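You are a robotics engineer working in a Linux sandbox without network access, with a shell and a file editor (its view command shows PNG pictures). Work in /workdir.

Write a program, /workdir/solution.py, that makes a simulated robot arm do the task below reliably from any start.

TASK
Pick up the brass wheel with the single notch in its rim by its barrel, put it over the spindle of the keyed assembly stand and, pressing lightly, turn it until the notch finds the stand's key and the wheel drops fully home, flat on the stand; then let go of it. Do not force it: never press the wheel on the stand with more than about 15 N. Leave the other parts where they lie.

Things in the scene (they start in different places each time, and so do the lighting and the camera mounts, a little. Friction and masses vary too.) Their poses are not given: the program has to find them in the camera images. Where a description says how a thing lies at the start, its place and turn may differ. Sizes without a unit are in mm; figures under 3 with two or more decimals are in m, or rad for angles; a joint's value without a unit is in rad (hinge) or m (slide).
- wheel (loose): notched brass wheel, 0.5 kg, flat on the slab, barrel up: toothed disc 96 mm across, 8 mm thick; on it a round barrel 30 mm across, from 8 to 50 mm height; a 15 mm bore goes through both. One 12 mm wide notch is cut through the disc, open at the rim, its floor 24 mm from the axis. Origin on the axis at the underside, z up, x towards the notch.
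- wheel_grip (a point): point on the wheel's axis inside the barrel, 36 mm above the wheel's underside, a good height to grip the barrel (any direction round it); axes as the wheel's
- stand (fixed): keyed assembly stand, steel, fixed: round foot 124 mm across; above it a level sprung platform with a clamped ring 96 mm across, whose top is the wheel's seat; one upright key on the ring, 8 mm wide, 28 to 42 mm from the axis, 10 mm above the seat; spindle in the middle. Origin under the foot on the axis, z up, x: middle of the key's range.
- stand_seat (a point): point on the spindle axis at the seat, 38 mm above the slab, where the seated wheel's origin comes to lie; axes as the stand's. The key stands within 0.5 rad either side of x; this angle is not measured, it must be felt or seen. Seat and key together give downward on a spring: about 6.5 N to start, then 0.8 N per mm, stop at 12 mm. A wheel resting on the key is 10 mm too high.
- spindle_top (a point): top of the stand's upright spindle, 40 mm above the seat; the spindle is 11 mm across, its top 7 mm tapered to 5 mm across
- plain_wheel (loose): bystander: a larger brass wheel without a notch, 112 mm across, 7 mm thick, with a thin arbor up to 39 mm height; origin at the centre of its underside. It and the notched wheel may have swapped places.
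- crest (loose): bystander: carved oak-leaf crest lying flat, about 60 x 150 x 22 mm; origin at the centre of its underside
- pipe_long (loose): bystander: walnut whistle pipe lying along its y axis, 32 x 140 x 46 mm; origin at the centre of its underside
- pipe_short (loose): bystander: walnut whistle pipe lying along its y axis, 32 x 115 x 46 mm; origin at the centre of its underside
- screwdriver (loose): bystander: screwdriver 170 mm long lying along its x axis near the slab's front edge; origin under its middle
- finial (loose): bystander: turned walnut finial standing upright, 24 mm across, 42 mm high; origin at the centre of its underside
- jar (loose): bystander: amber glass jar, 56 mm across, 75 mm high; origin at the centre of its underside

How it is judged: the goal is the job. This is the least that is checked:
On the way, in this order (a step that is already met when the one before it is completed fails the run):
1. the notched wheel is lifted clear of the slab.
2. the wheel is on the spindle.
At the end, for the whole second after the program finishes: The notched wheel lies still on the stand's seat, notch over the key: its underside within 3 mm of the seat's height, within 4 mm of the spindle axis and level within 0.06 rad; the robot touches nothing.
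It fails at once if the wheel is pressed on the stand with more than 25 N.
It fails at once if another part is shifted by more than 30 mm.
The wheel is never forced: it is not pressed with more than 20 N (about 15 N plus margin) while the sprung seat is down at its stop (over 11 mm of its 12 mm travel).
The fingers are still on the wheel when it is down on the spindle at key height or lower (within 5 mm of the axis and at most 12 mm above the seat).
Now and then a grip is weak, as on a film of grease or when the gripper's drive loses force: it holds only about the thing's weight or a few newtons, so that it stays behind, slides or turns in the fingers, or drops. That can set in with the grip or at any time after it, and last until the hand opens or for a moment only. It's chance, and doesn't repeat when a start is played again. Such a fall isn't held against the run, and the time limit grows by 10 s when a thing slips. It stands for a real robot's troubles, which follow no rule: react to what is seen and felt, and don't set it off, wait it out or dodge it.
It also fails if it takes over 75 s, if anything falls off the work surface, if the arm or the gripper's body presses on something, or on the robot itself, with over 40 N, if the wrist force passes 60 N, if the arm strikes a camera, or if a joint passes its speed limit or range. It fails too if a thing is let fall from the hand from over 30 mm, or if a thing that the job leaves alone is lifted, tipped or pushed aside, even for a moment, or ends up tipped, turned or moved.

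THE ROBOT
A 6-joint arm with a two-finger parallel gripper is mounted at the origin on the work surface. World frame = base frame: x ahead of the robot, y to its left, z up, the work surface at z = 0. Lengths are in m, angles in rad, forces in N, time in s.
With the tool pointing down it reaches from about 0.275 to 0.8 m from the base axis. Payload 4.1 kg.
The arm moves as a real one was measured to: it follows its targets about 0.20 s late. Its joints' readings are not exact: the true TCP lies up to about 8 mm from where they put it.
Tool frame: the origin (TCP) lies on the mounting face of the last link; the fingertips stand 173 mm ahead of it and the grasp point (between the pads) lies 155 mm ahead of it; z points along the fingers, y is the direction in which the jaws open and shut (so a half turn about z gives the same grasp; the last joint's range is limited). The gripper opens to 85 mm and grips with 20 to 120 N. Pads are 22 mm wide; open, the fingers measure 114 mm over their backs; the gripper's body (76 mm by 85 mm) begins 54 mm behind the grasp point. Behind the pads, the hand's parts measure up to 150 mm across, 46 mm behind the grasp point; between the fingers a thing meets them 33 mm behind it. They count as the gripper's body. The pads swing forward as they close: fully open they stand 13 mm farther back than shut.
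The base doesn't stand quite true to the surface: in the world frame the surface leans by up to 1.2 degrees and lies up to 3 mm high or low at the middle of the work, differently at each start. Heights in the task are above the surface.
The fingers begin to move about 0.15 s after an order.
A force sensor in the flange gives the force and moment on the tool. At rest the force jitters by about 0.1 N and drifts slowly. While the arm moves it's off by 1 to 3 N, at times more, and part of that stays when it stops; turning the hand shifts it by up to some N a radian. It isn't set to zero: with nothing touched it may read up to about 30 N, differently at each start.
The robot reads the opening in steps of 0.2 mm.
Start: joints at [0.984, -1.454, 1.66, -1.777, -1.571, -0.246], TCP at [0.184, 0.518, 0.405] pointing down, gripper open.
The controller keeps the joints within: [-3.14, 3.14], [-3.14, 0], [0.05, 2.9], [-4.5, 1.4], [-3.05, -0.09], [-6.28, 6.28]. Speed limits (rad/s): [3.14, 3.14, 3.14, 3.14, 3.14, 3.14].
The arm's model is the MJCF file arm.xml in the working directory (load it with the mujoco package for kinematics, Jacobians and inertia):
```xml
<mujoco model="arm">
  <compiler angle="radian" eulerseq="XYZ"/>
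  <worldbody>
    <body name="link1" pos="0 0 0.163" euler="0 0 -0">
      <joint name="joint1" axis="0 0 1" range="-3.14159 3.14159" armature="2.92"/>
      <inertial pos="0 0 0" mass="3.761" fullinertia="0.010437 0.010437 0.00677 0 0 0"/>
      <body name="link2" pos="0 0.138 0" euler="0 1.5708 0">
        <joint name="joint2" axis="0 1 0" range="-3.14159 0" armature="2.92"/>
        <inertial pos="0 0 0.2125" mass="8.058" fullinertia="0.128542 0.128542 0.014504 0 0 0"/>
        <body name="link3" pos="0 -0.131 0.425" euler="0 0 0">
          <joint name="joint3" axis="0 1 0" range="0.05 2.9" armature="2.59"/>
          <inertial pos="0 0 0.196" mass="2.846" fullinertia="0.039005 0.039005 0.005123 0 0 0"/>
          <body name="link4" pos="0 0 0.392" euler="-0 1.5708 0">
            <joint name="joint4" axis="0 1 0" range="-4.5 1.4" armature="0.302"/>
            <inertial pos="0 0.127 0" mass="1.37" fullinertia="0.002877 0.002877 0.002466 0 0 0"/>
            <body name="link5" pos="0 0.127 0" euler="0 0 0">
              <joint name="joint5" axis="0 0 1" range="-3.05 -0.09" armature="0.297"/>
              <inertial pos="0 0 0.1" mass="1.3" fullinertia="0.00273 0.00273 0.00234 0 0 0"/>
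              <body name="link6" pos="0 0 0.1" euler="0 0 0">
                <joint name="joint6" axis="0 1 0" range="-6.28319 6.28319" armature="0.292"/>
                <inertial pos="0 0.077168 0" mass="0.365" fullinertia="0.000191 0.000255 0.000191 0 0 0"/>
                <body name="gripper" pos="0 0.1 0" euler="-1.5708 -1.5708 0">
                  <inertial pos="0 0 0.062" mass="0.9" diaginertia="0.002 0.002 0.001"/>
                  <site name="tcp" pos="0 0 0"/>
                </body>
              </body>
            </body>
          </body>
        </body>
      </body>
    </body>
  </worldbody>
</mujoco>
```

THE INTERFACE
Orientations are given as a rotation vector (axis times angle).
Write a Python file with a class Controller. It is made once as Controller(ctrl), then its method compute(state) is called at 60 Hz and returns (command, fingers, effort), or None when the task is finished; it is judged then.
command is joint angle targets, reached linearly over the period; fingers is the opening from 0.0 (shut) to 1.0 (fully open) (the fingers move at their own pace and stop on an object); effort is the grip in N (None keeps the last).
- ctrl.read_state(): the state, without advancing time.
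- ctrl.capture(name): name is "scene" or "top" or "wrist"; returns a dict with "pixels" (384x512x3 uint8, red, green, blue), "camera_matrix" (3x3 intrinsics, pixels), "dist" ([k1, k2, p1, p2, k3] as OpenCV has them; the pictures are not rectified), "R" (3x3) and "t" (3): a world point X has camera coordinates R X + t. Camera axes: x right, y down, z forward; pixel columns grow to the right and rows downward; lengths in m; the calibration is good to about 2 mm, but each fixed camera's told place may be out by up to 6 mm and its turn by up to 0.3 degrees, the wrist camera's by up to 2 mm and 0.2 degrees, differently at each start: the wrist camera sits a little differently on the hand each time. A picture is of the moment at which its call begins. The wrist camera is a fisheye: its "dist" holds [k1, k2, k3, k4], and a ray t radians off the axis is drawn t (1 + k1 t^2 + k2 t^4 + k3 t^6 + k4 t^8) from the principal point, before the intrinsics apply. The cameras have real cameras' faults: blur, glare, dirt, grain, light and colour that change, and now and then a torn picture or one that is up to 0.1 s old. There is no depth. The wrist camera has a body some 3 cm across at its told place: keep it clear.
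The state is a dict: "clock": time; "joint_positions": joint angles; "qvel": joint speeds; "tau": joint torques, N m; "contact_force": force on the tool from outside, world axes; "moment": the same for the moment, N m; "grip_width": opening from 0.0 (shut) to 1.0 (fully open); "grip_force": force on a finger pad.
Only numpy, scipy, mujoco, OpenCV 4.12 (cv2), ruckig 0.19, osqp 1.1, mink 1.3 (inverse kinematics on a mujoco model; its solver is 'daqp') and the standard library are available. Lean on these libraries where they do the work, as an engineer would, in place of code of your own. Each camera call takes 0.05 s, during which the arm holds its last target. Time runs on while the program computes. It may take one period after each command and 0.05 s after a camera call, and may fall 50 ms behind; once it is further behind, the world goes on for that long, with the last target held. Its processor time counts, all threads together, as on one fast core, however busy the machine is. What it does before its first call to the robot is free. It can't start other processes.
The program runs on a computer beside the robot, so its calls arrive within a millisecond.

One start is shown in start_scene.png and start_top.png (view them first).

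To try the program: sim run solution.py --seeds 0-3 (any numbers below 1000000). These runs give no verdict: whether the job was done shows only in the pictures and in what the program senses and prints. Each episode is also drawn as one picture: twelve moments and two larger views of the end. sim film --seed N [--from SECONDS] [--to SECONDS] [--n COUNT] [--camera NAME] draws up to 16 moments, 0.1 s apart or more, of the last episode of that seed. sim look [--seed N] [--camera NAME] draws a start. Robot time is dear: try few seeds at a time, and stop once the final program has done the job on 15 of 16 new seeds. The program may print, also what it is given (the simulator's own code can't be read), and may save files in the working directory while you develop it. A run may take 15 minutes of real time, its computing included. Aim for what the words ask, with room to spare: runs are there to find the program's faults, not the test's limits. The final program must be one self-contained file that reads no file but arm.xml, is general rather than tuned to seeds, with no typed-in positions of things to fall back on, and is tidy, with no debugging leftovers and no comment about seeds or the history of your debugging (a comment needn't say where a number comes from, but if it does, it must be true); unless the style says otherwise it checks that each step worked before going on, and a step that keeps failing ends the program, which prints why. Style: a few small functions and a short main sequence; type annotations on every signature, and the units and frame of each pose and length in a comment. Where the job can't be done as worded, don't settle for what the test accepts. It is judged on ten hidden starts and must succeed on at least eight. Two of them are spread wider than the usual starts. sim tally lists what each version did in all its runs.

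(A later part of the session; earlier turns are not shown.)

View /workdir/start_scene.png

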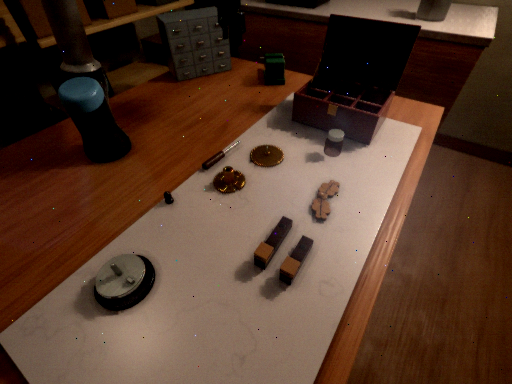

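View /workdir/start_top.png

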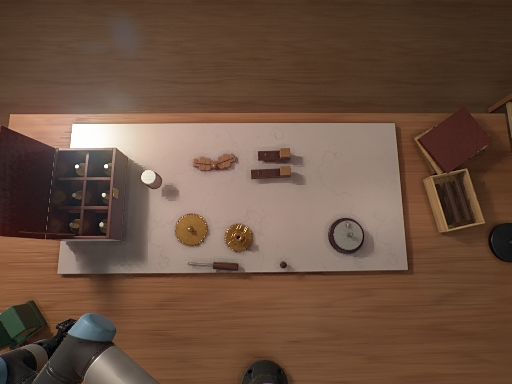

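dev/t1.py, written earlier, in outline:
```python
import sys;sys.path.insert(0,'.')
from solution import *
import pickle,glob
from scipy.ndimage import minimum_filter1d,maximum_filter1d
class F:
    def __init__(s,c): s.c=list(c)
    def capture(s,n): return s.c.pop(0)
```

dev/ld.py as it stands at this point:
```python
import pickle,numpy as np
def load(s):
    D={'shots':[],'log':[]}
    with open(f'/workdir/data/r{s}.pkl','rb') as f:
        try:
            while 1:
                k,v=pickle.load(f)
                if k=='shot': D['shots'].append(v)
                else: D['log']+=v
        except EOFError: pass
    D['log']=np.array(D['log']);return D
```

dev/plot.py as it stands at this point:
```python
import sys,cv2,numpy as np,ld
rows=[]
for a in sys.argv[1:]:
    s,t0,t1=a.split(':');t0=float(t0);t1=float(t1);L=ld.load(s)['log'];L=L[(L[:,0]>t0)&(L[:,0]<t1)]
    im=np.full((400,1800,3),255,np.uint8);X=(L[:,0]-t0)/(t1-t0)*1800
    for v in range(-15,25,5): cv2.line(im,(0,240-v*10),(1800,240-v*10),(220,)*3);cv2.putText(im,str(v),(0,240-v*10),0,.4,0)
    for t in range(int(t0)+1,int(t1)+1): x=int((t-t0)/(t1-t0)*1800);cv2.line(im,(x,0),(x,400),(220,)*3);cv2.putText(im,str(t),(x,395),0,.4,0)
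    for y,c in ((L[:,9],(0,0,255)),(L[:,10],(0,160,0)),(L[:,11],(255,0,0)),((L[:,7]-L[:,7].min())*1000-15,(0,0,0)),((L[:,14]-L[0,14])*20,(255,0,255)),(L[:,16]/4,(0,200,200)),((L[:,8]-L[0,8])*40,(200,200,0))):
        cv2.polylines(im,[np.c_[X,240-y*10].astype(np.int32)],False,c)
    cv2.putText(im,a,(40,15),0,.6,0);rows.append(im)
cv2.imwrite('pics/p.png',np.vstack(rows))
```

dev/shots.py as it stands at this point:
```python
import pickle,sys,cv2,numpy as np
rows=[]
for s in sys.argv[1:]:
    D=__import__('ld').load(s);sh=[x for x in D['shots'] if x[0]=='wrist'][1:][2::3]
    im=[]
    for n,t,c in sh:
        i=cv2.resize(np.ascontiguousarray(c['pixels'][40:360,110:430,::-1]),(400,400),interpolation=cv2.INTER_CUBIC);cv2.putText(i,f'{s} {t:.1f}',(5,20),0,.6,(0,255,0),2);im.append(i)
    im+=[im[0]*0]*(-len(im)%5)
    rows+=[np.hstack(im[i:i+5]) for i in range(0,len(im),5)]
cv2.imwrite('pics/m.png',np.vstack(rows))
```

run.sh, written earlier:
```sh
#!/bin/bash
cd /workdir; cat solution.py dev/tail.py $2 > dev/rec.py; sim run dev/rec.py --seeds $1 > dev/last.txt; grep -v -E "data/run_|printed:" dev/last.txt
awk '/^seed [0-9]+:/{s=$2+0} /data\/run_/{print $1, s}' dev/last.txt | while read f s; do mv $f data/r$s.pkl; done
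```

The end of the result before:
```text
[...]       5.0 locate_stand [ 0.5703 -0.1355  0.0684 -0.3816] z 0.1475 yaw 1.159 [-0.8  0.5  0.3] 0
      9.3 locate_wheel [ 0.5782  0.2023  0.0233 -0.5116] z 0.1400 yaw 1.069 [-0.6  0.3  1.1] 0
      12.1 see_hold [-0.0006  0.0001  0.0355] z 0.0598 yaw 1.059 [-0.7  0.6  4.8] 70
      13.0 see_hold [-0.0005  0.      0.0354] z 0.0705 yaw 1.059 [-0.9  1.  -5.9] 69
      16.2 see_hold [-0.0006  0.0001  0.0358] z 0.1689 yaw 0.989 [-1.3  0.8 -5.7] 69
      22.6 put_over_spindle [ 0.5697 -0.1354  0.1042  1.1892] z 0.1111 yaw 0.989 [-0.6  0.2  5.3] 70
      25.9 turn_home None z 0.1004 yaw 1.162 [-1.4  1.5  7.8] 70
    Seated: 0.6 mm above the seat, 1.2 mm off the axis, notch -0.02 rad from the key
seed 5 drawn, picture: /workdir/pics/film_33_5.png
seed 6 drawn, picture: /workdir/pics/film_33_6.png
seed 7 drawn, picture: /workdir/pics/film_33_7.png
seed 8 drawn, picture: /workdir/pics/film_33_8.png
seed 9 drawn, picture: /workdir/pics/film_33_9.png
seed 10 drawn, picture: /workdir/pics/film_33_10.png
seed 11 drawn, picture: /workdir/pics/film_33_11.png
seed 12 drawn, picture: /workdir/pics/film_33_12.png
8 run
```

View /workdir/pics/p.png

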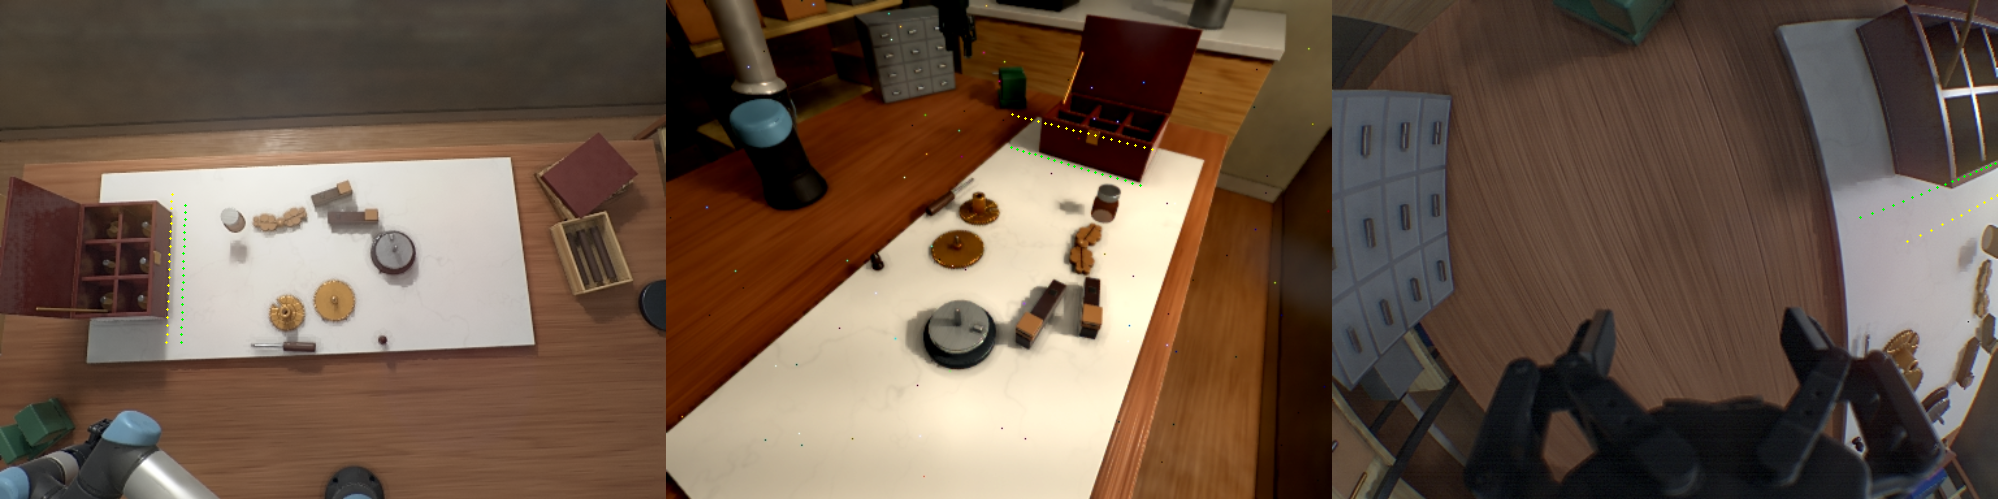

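```bash
cd /workdir; cat > dev/t3.py <<'E'
from t1 import *
import ld,solution as S
np.set_printoptions(precision=3)
for s in map(int,sys.argv[1:]):
    V=list(views(s));o=[];K=0
    for i in (0,1):
        v=V[i][1];seat=search_disc(v,v.origin,np.arange(.04,.09,.01),.048,brightness);seat=fit_disc(v,seat,.048,0,brightness);k=key_scores(v,seat);K=K+k
        o.append((round(HEADINGS[k.argmax()],2),round(k.max()/k[abs(HEADINGS-HEADINGS[k.argmax()])>.3].max(),1)))
    sup=[];ls=S.least_squares
    def spy(*a,**k):
        r=ls(*a,**k);sup.append(np.mean(abs(r.fun)<.0012));return r
    S.least_squares=spy
    fit_disc(V[1][1],seat,.048,0,brightness)
    for i in (2,3): see_wheel(V[i][1],V[i][1].origin-(i-2)*.04*heading(V[i][2][3]),np.arange(.015,.08,.01))
    for t,v,h in V[-4:-1]: fit_disc(v,h[:3]-[0,0,.028],.0475,.008,tooth_tips,h[3]+RIM[abs(RIM)<1.7])
    see_wheel(V[-1][1],seat,seat[2:]+.005)
    S.least_squares=ls
    print(s,np.array(o).ravel(),np.array(sup[2::3]))
E
python dev/t3.py 1 2 3 4 5 6 7 8 9 10 11 12
mk(){ cat > dev/inj_$1.py <<E
_st={}
def _inject(c,st,r):
    a=c.arm;D=c.done;t=st['clock']
    if _st.get('over'): return r
    if 'on' not in _st and ($2): _st['on']=t;print('INJECT',round(t,1),a.pose())
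    if 'on' in _st:
        if a.opening>0 or t-_st['on']>$3: _st['over']=1;return r
        return r[0],$4/85,r[2]
    return r
E
}
mk key "'put_over_spindle' in D and t>D['put_over_spindle']+0.4" 99 31
mk lift "'locate_wheel' in D and a.opening==0" 99 31
mk carry "'see_hold' in D and a.opening==0 and a.pose()[2]>0.15 and apart(a.pose(),c.c.job.gi_frame.f_locals['wheel'])>0.06" 0.5 33
mk hover "'see_hold' in D and a.opening==0 and apart(a.pose(),c.c.job.gi_frame.f_locals['stand'])<0.004" 0.5 33
dev/run.sh 13 dev/inj_key.py; dev/run.sh 14 dev/inj_lift.py; dev/run.sh 15 dev/inj_carry.py; dev/run.sh 16 dev/inj_hover.py
```

```text
1 [0.18 6.4  0.16 6.7 ] [1.    1.    1.    0.953 0.953 0.938 1.   ]
2 [-0.22  3.5  -0.21  2.8 ] [1.    1.    1.    0.961 0.961 0.953 1.   ]
3 [-0.55  2.7  -0.33  1.9 ] [1.    1.    1.    0.953 0.953 0.953 0.975]
4 [-0.2   2.   -0.22  1.8 ] [1.    1.    1.    0.953 0.953 0.953 0.983]
5 [-0.63  2.1  -0.6   1.6 ] [1.    0.938 1.    0.946 0.946 0.953 1.   ]
6 [0.4  2.6  0.38 2.2 ] [1.    0.983 0.971 0.946 0.868 0.953 0.975]
7 [-0.45  2.7  -0.43  2.6 ] [1.    0.971 0.988 0.961 0.969 0.961 1.   ]
8 [0.63 4.7  0.64 3.8 ] [1.    1.    1.    0.946 0.946 0.953 0.992]
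9 [0.44 3.5  0.44 3.5 ] [1.    1.    0.983 0.953 0.946 0.953 1.   ]
10 [-0.26  2.7  -0.25  2.5 ] [1.    1.    1.    0.953 0.953 0.953 0.992]
11 [-0.75  4.5  -0.74  2.4 ] [1.    0.971 0.979 0.953 0.961 0.961 1.   ]
12 [-0.41  4.1  -0.37  3.8 ] [1.    1.    0.967 0.953 0.953 0.953 0.988]
seed 13: ran (52.67 s, 0.52 s of it while the program computed)
  peaks (forces smoothed over 0.04 s; joint_speed as a share of its limit): {'wrist_N': 8.36, 'joint_speed': 0.52}
      4.9 locate_stand [ 0.5807 -0.1191  0.0657 -0.6216] z 0.1447 yaw 0.950 [0.8 1.5 0.2] 0
      10.5 locate_wheel [0.4395 0.1703 0.028  1.9384] z 0.1449 yaw 3.499 [ 6.1 -3.7  0.2] 0
      13.3 see_hold [ 0.0011 -0.001   0.0358] z 0.0644 yaw 3.509 [ 6.9 -3.9  5.9] 70
      14.1 see_hold [ 0.0014 -0.0009  0.0363] z 0.0754 yaw 3.509 [ 6.2 -3.7 -5.5] 69
      17.9 see_hold [-0.0012  0.0006  0.0371] z 0.1662 yaw 0.750 [ 0.8  2.  -5.2] 69
      24.4 put_over_spindle [ 0.5794 -0.1185  0.1028  0.9492] z 0.1095 yaw 0.749 [-1.3  0.4  5.4] 70
    INJECT 24.8 [ 0.5794 -0.1185  0.1085  0.7509]
    28.6 s: the notch did not find the key
      30.0 put_down [ 0.5794 -0.1185  0.1572] z 0.1503 yaw 1.252 [-1.  -1.7  6. ] 0
      33.1 locate_wheel [ 0.5824 -0.117   0.068  -0.6316] z 0.1838 yaw 0.950 [-0.3 -1.   5.6] 0
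      35.9 see_hold [-0.0024 -0.0009  0.0476] z 0.1117 yaw 0.949 [-2.7  0.5  7. ] 71
      36.8 see_hold [-0.0019 -0.0009  0.0486] z 0.1230 yaw 0.949 [-0.8 -0.7 -1. ] 70
      38.8 see_hold [-0.0021 -0.0003  0.0499] z 0.1662 yaw 0.759 [ 0.2 -0.1 -0.7] 70
      45.2 put_over_spindle [ 0.5786 -0.1195  0.1157  0.9592] z 0.1221 yaw 0.759 [-0.7  0.   5.7] 71
      48.5 turn_home None z 0.1114 yaw 0.942 [-1.1 -0.7  7.7] 71
    Seated: 1.2 mm above the seat, 0.5 mm off the axis, notch -0.01 rad from the key
seed 13 drawn, picture: /workdir/pics/film_34_13.png
1 run
seed 14: ran (42.67 s, 0.62 s of it while the program computed)
  peaks (forces smoothed over 0.04 s; joint_speed as a share of its limit): {'wrist_N': 7.26, 'joint_speed': 0.74}
      5.5 locate_stand [ 0.5064 -0.1722  0.0641  0.4384] z 0.1434 yaw 2.009 [ 0.4 -0.1 -0.5] 0
      11.3 locate_wheel [ 0.5864  0.1934  0.0234 -2.1816] z 0.1399 yaw -0.620 [ 0.1  1.4 -0.4] 0
    INJECT 13.3 [ 0.5863  0.1934  0.0598 -0.6108]
      14.1 see_hold [0.001  0.0002 0.0352] z 0.0595 yaw -0.611 [-1.4  0.8  0.9] 1
      15.0 see_hold [0.0009 0.0002 0.0468] z 0.0712 yaw -0.611 [-0.5  0.7 -0.8] 0
    15.0 s: the wheel slid in the fingers
      18.5 put_down [0.5864 0.1934 0.1094] z 0.1025 yaw -0.611 [0.5 0.2 0.2] 0
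      21.9 locate_wheel [ 0.5864  0.1935  0.0235 -2.1816] z 0.1413 yaw -0.611 [0.3 0.8 0.8] 0
      24.7 see_hold [ 0.0007 -0.0002  0.0357] z 0.0598 yaw -0.611 [-0.5 -0.3  3.2] 71
      25.6 see_hold [ 0.0008 -0.0002  0.0358] z 0.0707 yaw -0.611 [-0.3  0.6 -6.6] 70
      29.1 see_hold [-0.0002  0.0004  0.037 ] z 0.1646 yaw 1.809 [ 1.  -0.5 -5.7] 70
      35.3 put_over_spindle [ 0.5062 -0.1718  0.1011  2.0092] z 0.1101 yaw 1.809 [-0.8  0.4  5.3] 70
      38.5 turn_home None z 0.1004 yaw 1.999 [-1.6  1.9  7.9] 70
    Seated: 1.5 mm above the seat, 1.2 mm off the axis, notch -0.01 rad from the key
seed 14 drawn, picture: /workdir/pics/film_35_14.png
1 run
seed 15: ran (49.18 s, 0.7 s of it while the program computed)
  peaks (forces smoothed over 0.04 s; joint_speed as a share of its limit): {'wrist_N': 14.18, 'joint_speed': 0.51}
      5.0 locate_stand [ 0.4681 -0.1513  0.0597 -0.3116] z 0.1385 yaw 1.269 [-0.1  0.5  0.6] 0
      10.4 locate_wheel [0.472  0.043  0.0234 2.4184] z 0.1386 yaw 3.979 [-4.  -4.4  1.1] 0
      13.2 see_hold [-0.0008  0.0021  0.0371] z 0.0597 yaw 3.989 [-3.4 -4.7  4.2] 70
      14.1 see_hold [-0.0007  0.0021  0.0371] z 0.0709 yaw 3.989 [-4.  -4.5 -4.3] 69
    INJECT 16.2 [ 0.4708 -0.0179  0.1604  3.0708]
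    17.9 s: the wheel is not between the fingers
      28.4 locate_wheel [ 0.4685 -0.054   0.0303  0.9784] z 0.1443 yaw 2.529 [-3.8 -1.1  0.7] 0
      31.1 see_hold [0.0031 0.0043 0.0404] z 0.0669 yaw 2.549 [-5.7  2.3 13.6] 67
      32.0 see_hold [0.0037 0.0033 0.0393] z 0.0777 yaw 2.549 [-4.1  1.1 -3.8] 68
      35.0 see_hold [ 0.004  -0.003   0.0421] z 0.1604 yaw 1.060 [ 0.4  0.1 -3.9] 69
      41.1 put_over_spindle [ 0.472  -0.1543  0.1018  1.2592] z 0.1110 yaw 1.059 [-1.  -0.4  5.7] 67
      45.0 turn_home None z 0.1015 yaw 1.346 [-5.3 -1.8  8.5] 67
    Seated: 1.0 mm above the seat, 1.5 mm off the axis, notch 0.07 rad from the key
seed 15 drawn, picture: /workdir/pics/film_36_15.png
1 run
seed 16: stopped at 75.00 s: out of time (75.0 s, 0.83 s of it while the program computed)
  peaks (forces smoothed over 0.04 s; joint_speed as a share of its limit): {'wrist_N': 12.43, 'joint_speed': 0.61}
      5.3 locate_stand [ 0.4474 -0.192   0.0697  0.0184] z 0.1485 yaw 1.599 [1.3 0.2 0.2] 0
      10.7 locate_wheel [ 0.66    0.2629  0.0259 -1.5616] z 0.1427 yaw -0.000 [-4.5  2.9  0.2] 0
      13.6 see_hold [ 0.0009 -0.      0.0363] z 0.0621 yaw 0.009 [-4.5  2.8  2.5] 71
      14.5 see_hold [ 0.0008 -0.0001  0.036 ] z 0.0730 yaw 0.009 [-5.1  3.  -5.9] 70
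    INJECT 17.6 [ 0.4488 -0.1887  0.1703  1.3783]
      18.0 see_hold [ 0.0009 -0.0067  0.0573] z 0.1707 yaw 1.389 [ 0.8  0.1 -0.4] 0
      23.7 put_over_spindle [ 0.4483 -0.1987  0.127   1.5892] z 0.1387 yaw 1.389 [ 1.  -1.1  5. ] 2
    27.4 s: the notch did not find the key
      36.6 put_down [0.66   0.2629 0.1118] z 0.1049 yaw 1.892 [ 0.1  0.2 -0.5] 0
    38.7 s: the notched wheel was not found
      48.5 locate_wheel [ 0.4499 -0.191   0.0758 -0.2216] z 0.1923 yaw 1.589 [-1.3 -0.9 -0.4] 0
      51.2 see_hold [-0.0026 -0.0016  0.0423] z 0.1157 yaw 1.589 [-12.2  -1.4   5.9] 67
      52.1 see_hold [-0.0025 -0.0014  0.0421] z 0.1268 yaw 1.589 [-6.6 -1.2 -7.2] 68
      53.9 see_hold [-0.0027 -0.0015  0.0429] z 0.1703 yaw 1.629 [-1.4 -0.6 -6.2] 69
      60.4 put_over_spindle [ 0.4446 -0.1935  0.1126  1.8292] z 0.1193 yaw 1.629 [-1.   0.6  5.3] 71
    64.4 s: the wheel bound while it was turned
      65.8 put_down [ 0.4457 -0.1929  0.1642] z 0.1572 yaw 2.039 [1.6 1.2 4.5] 0
      68.7 locate_wheel [ 0.447  -0.1933  0.0707  0.0884] z 0.1884 yaw 1.590 [0.2 0.2 4.4] 0
      71.5 see_hold [0.     0.0002 0.0452] z 0.1158 yaw 1.589 [-0.7  0.3  6.3] 70
      72.4 see_hold [0.0001 0.0003 0.0464] z 0.1271 yaw 1.589 [-0.3 -0.1 -0.9] 70
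      74.5 see_hold [0.0003 0.0008 0.0491] z 0.1703 yaw 1.319 [-1.7 -0.1 -1. ] 70
seed 16 drawn, picture: /workdir/pics/film_37_16.png
1 run
```

```bash
cd /workdir; python dev/plot.py 16:16:30 16:49:66 15:29:47; python dev/shots.py 15 16
```

View /workdir/pics/p.png

View /workdir/pics/m.png

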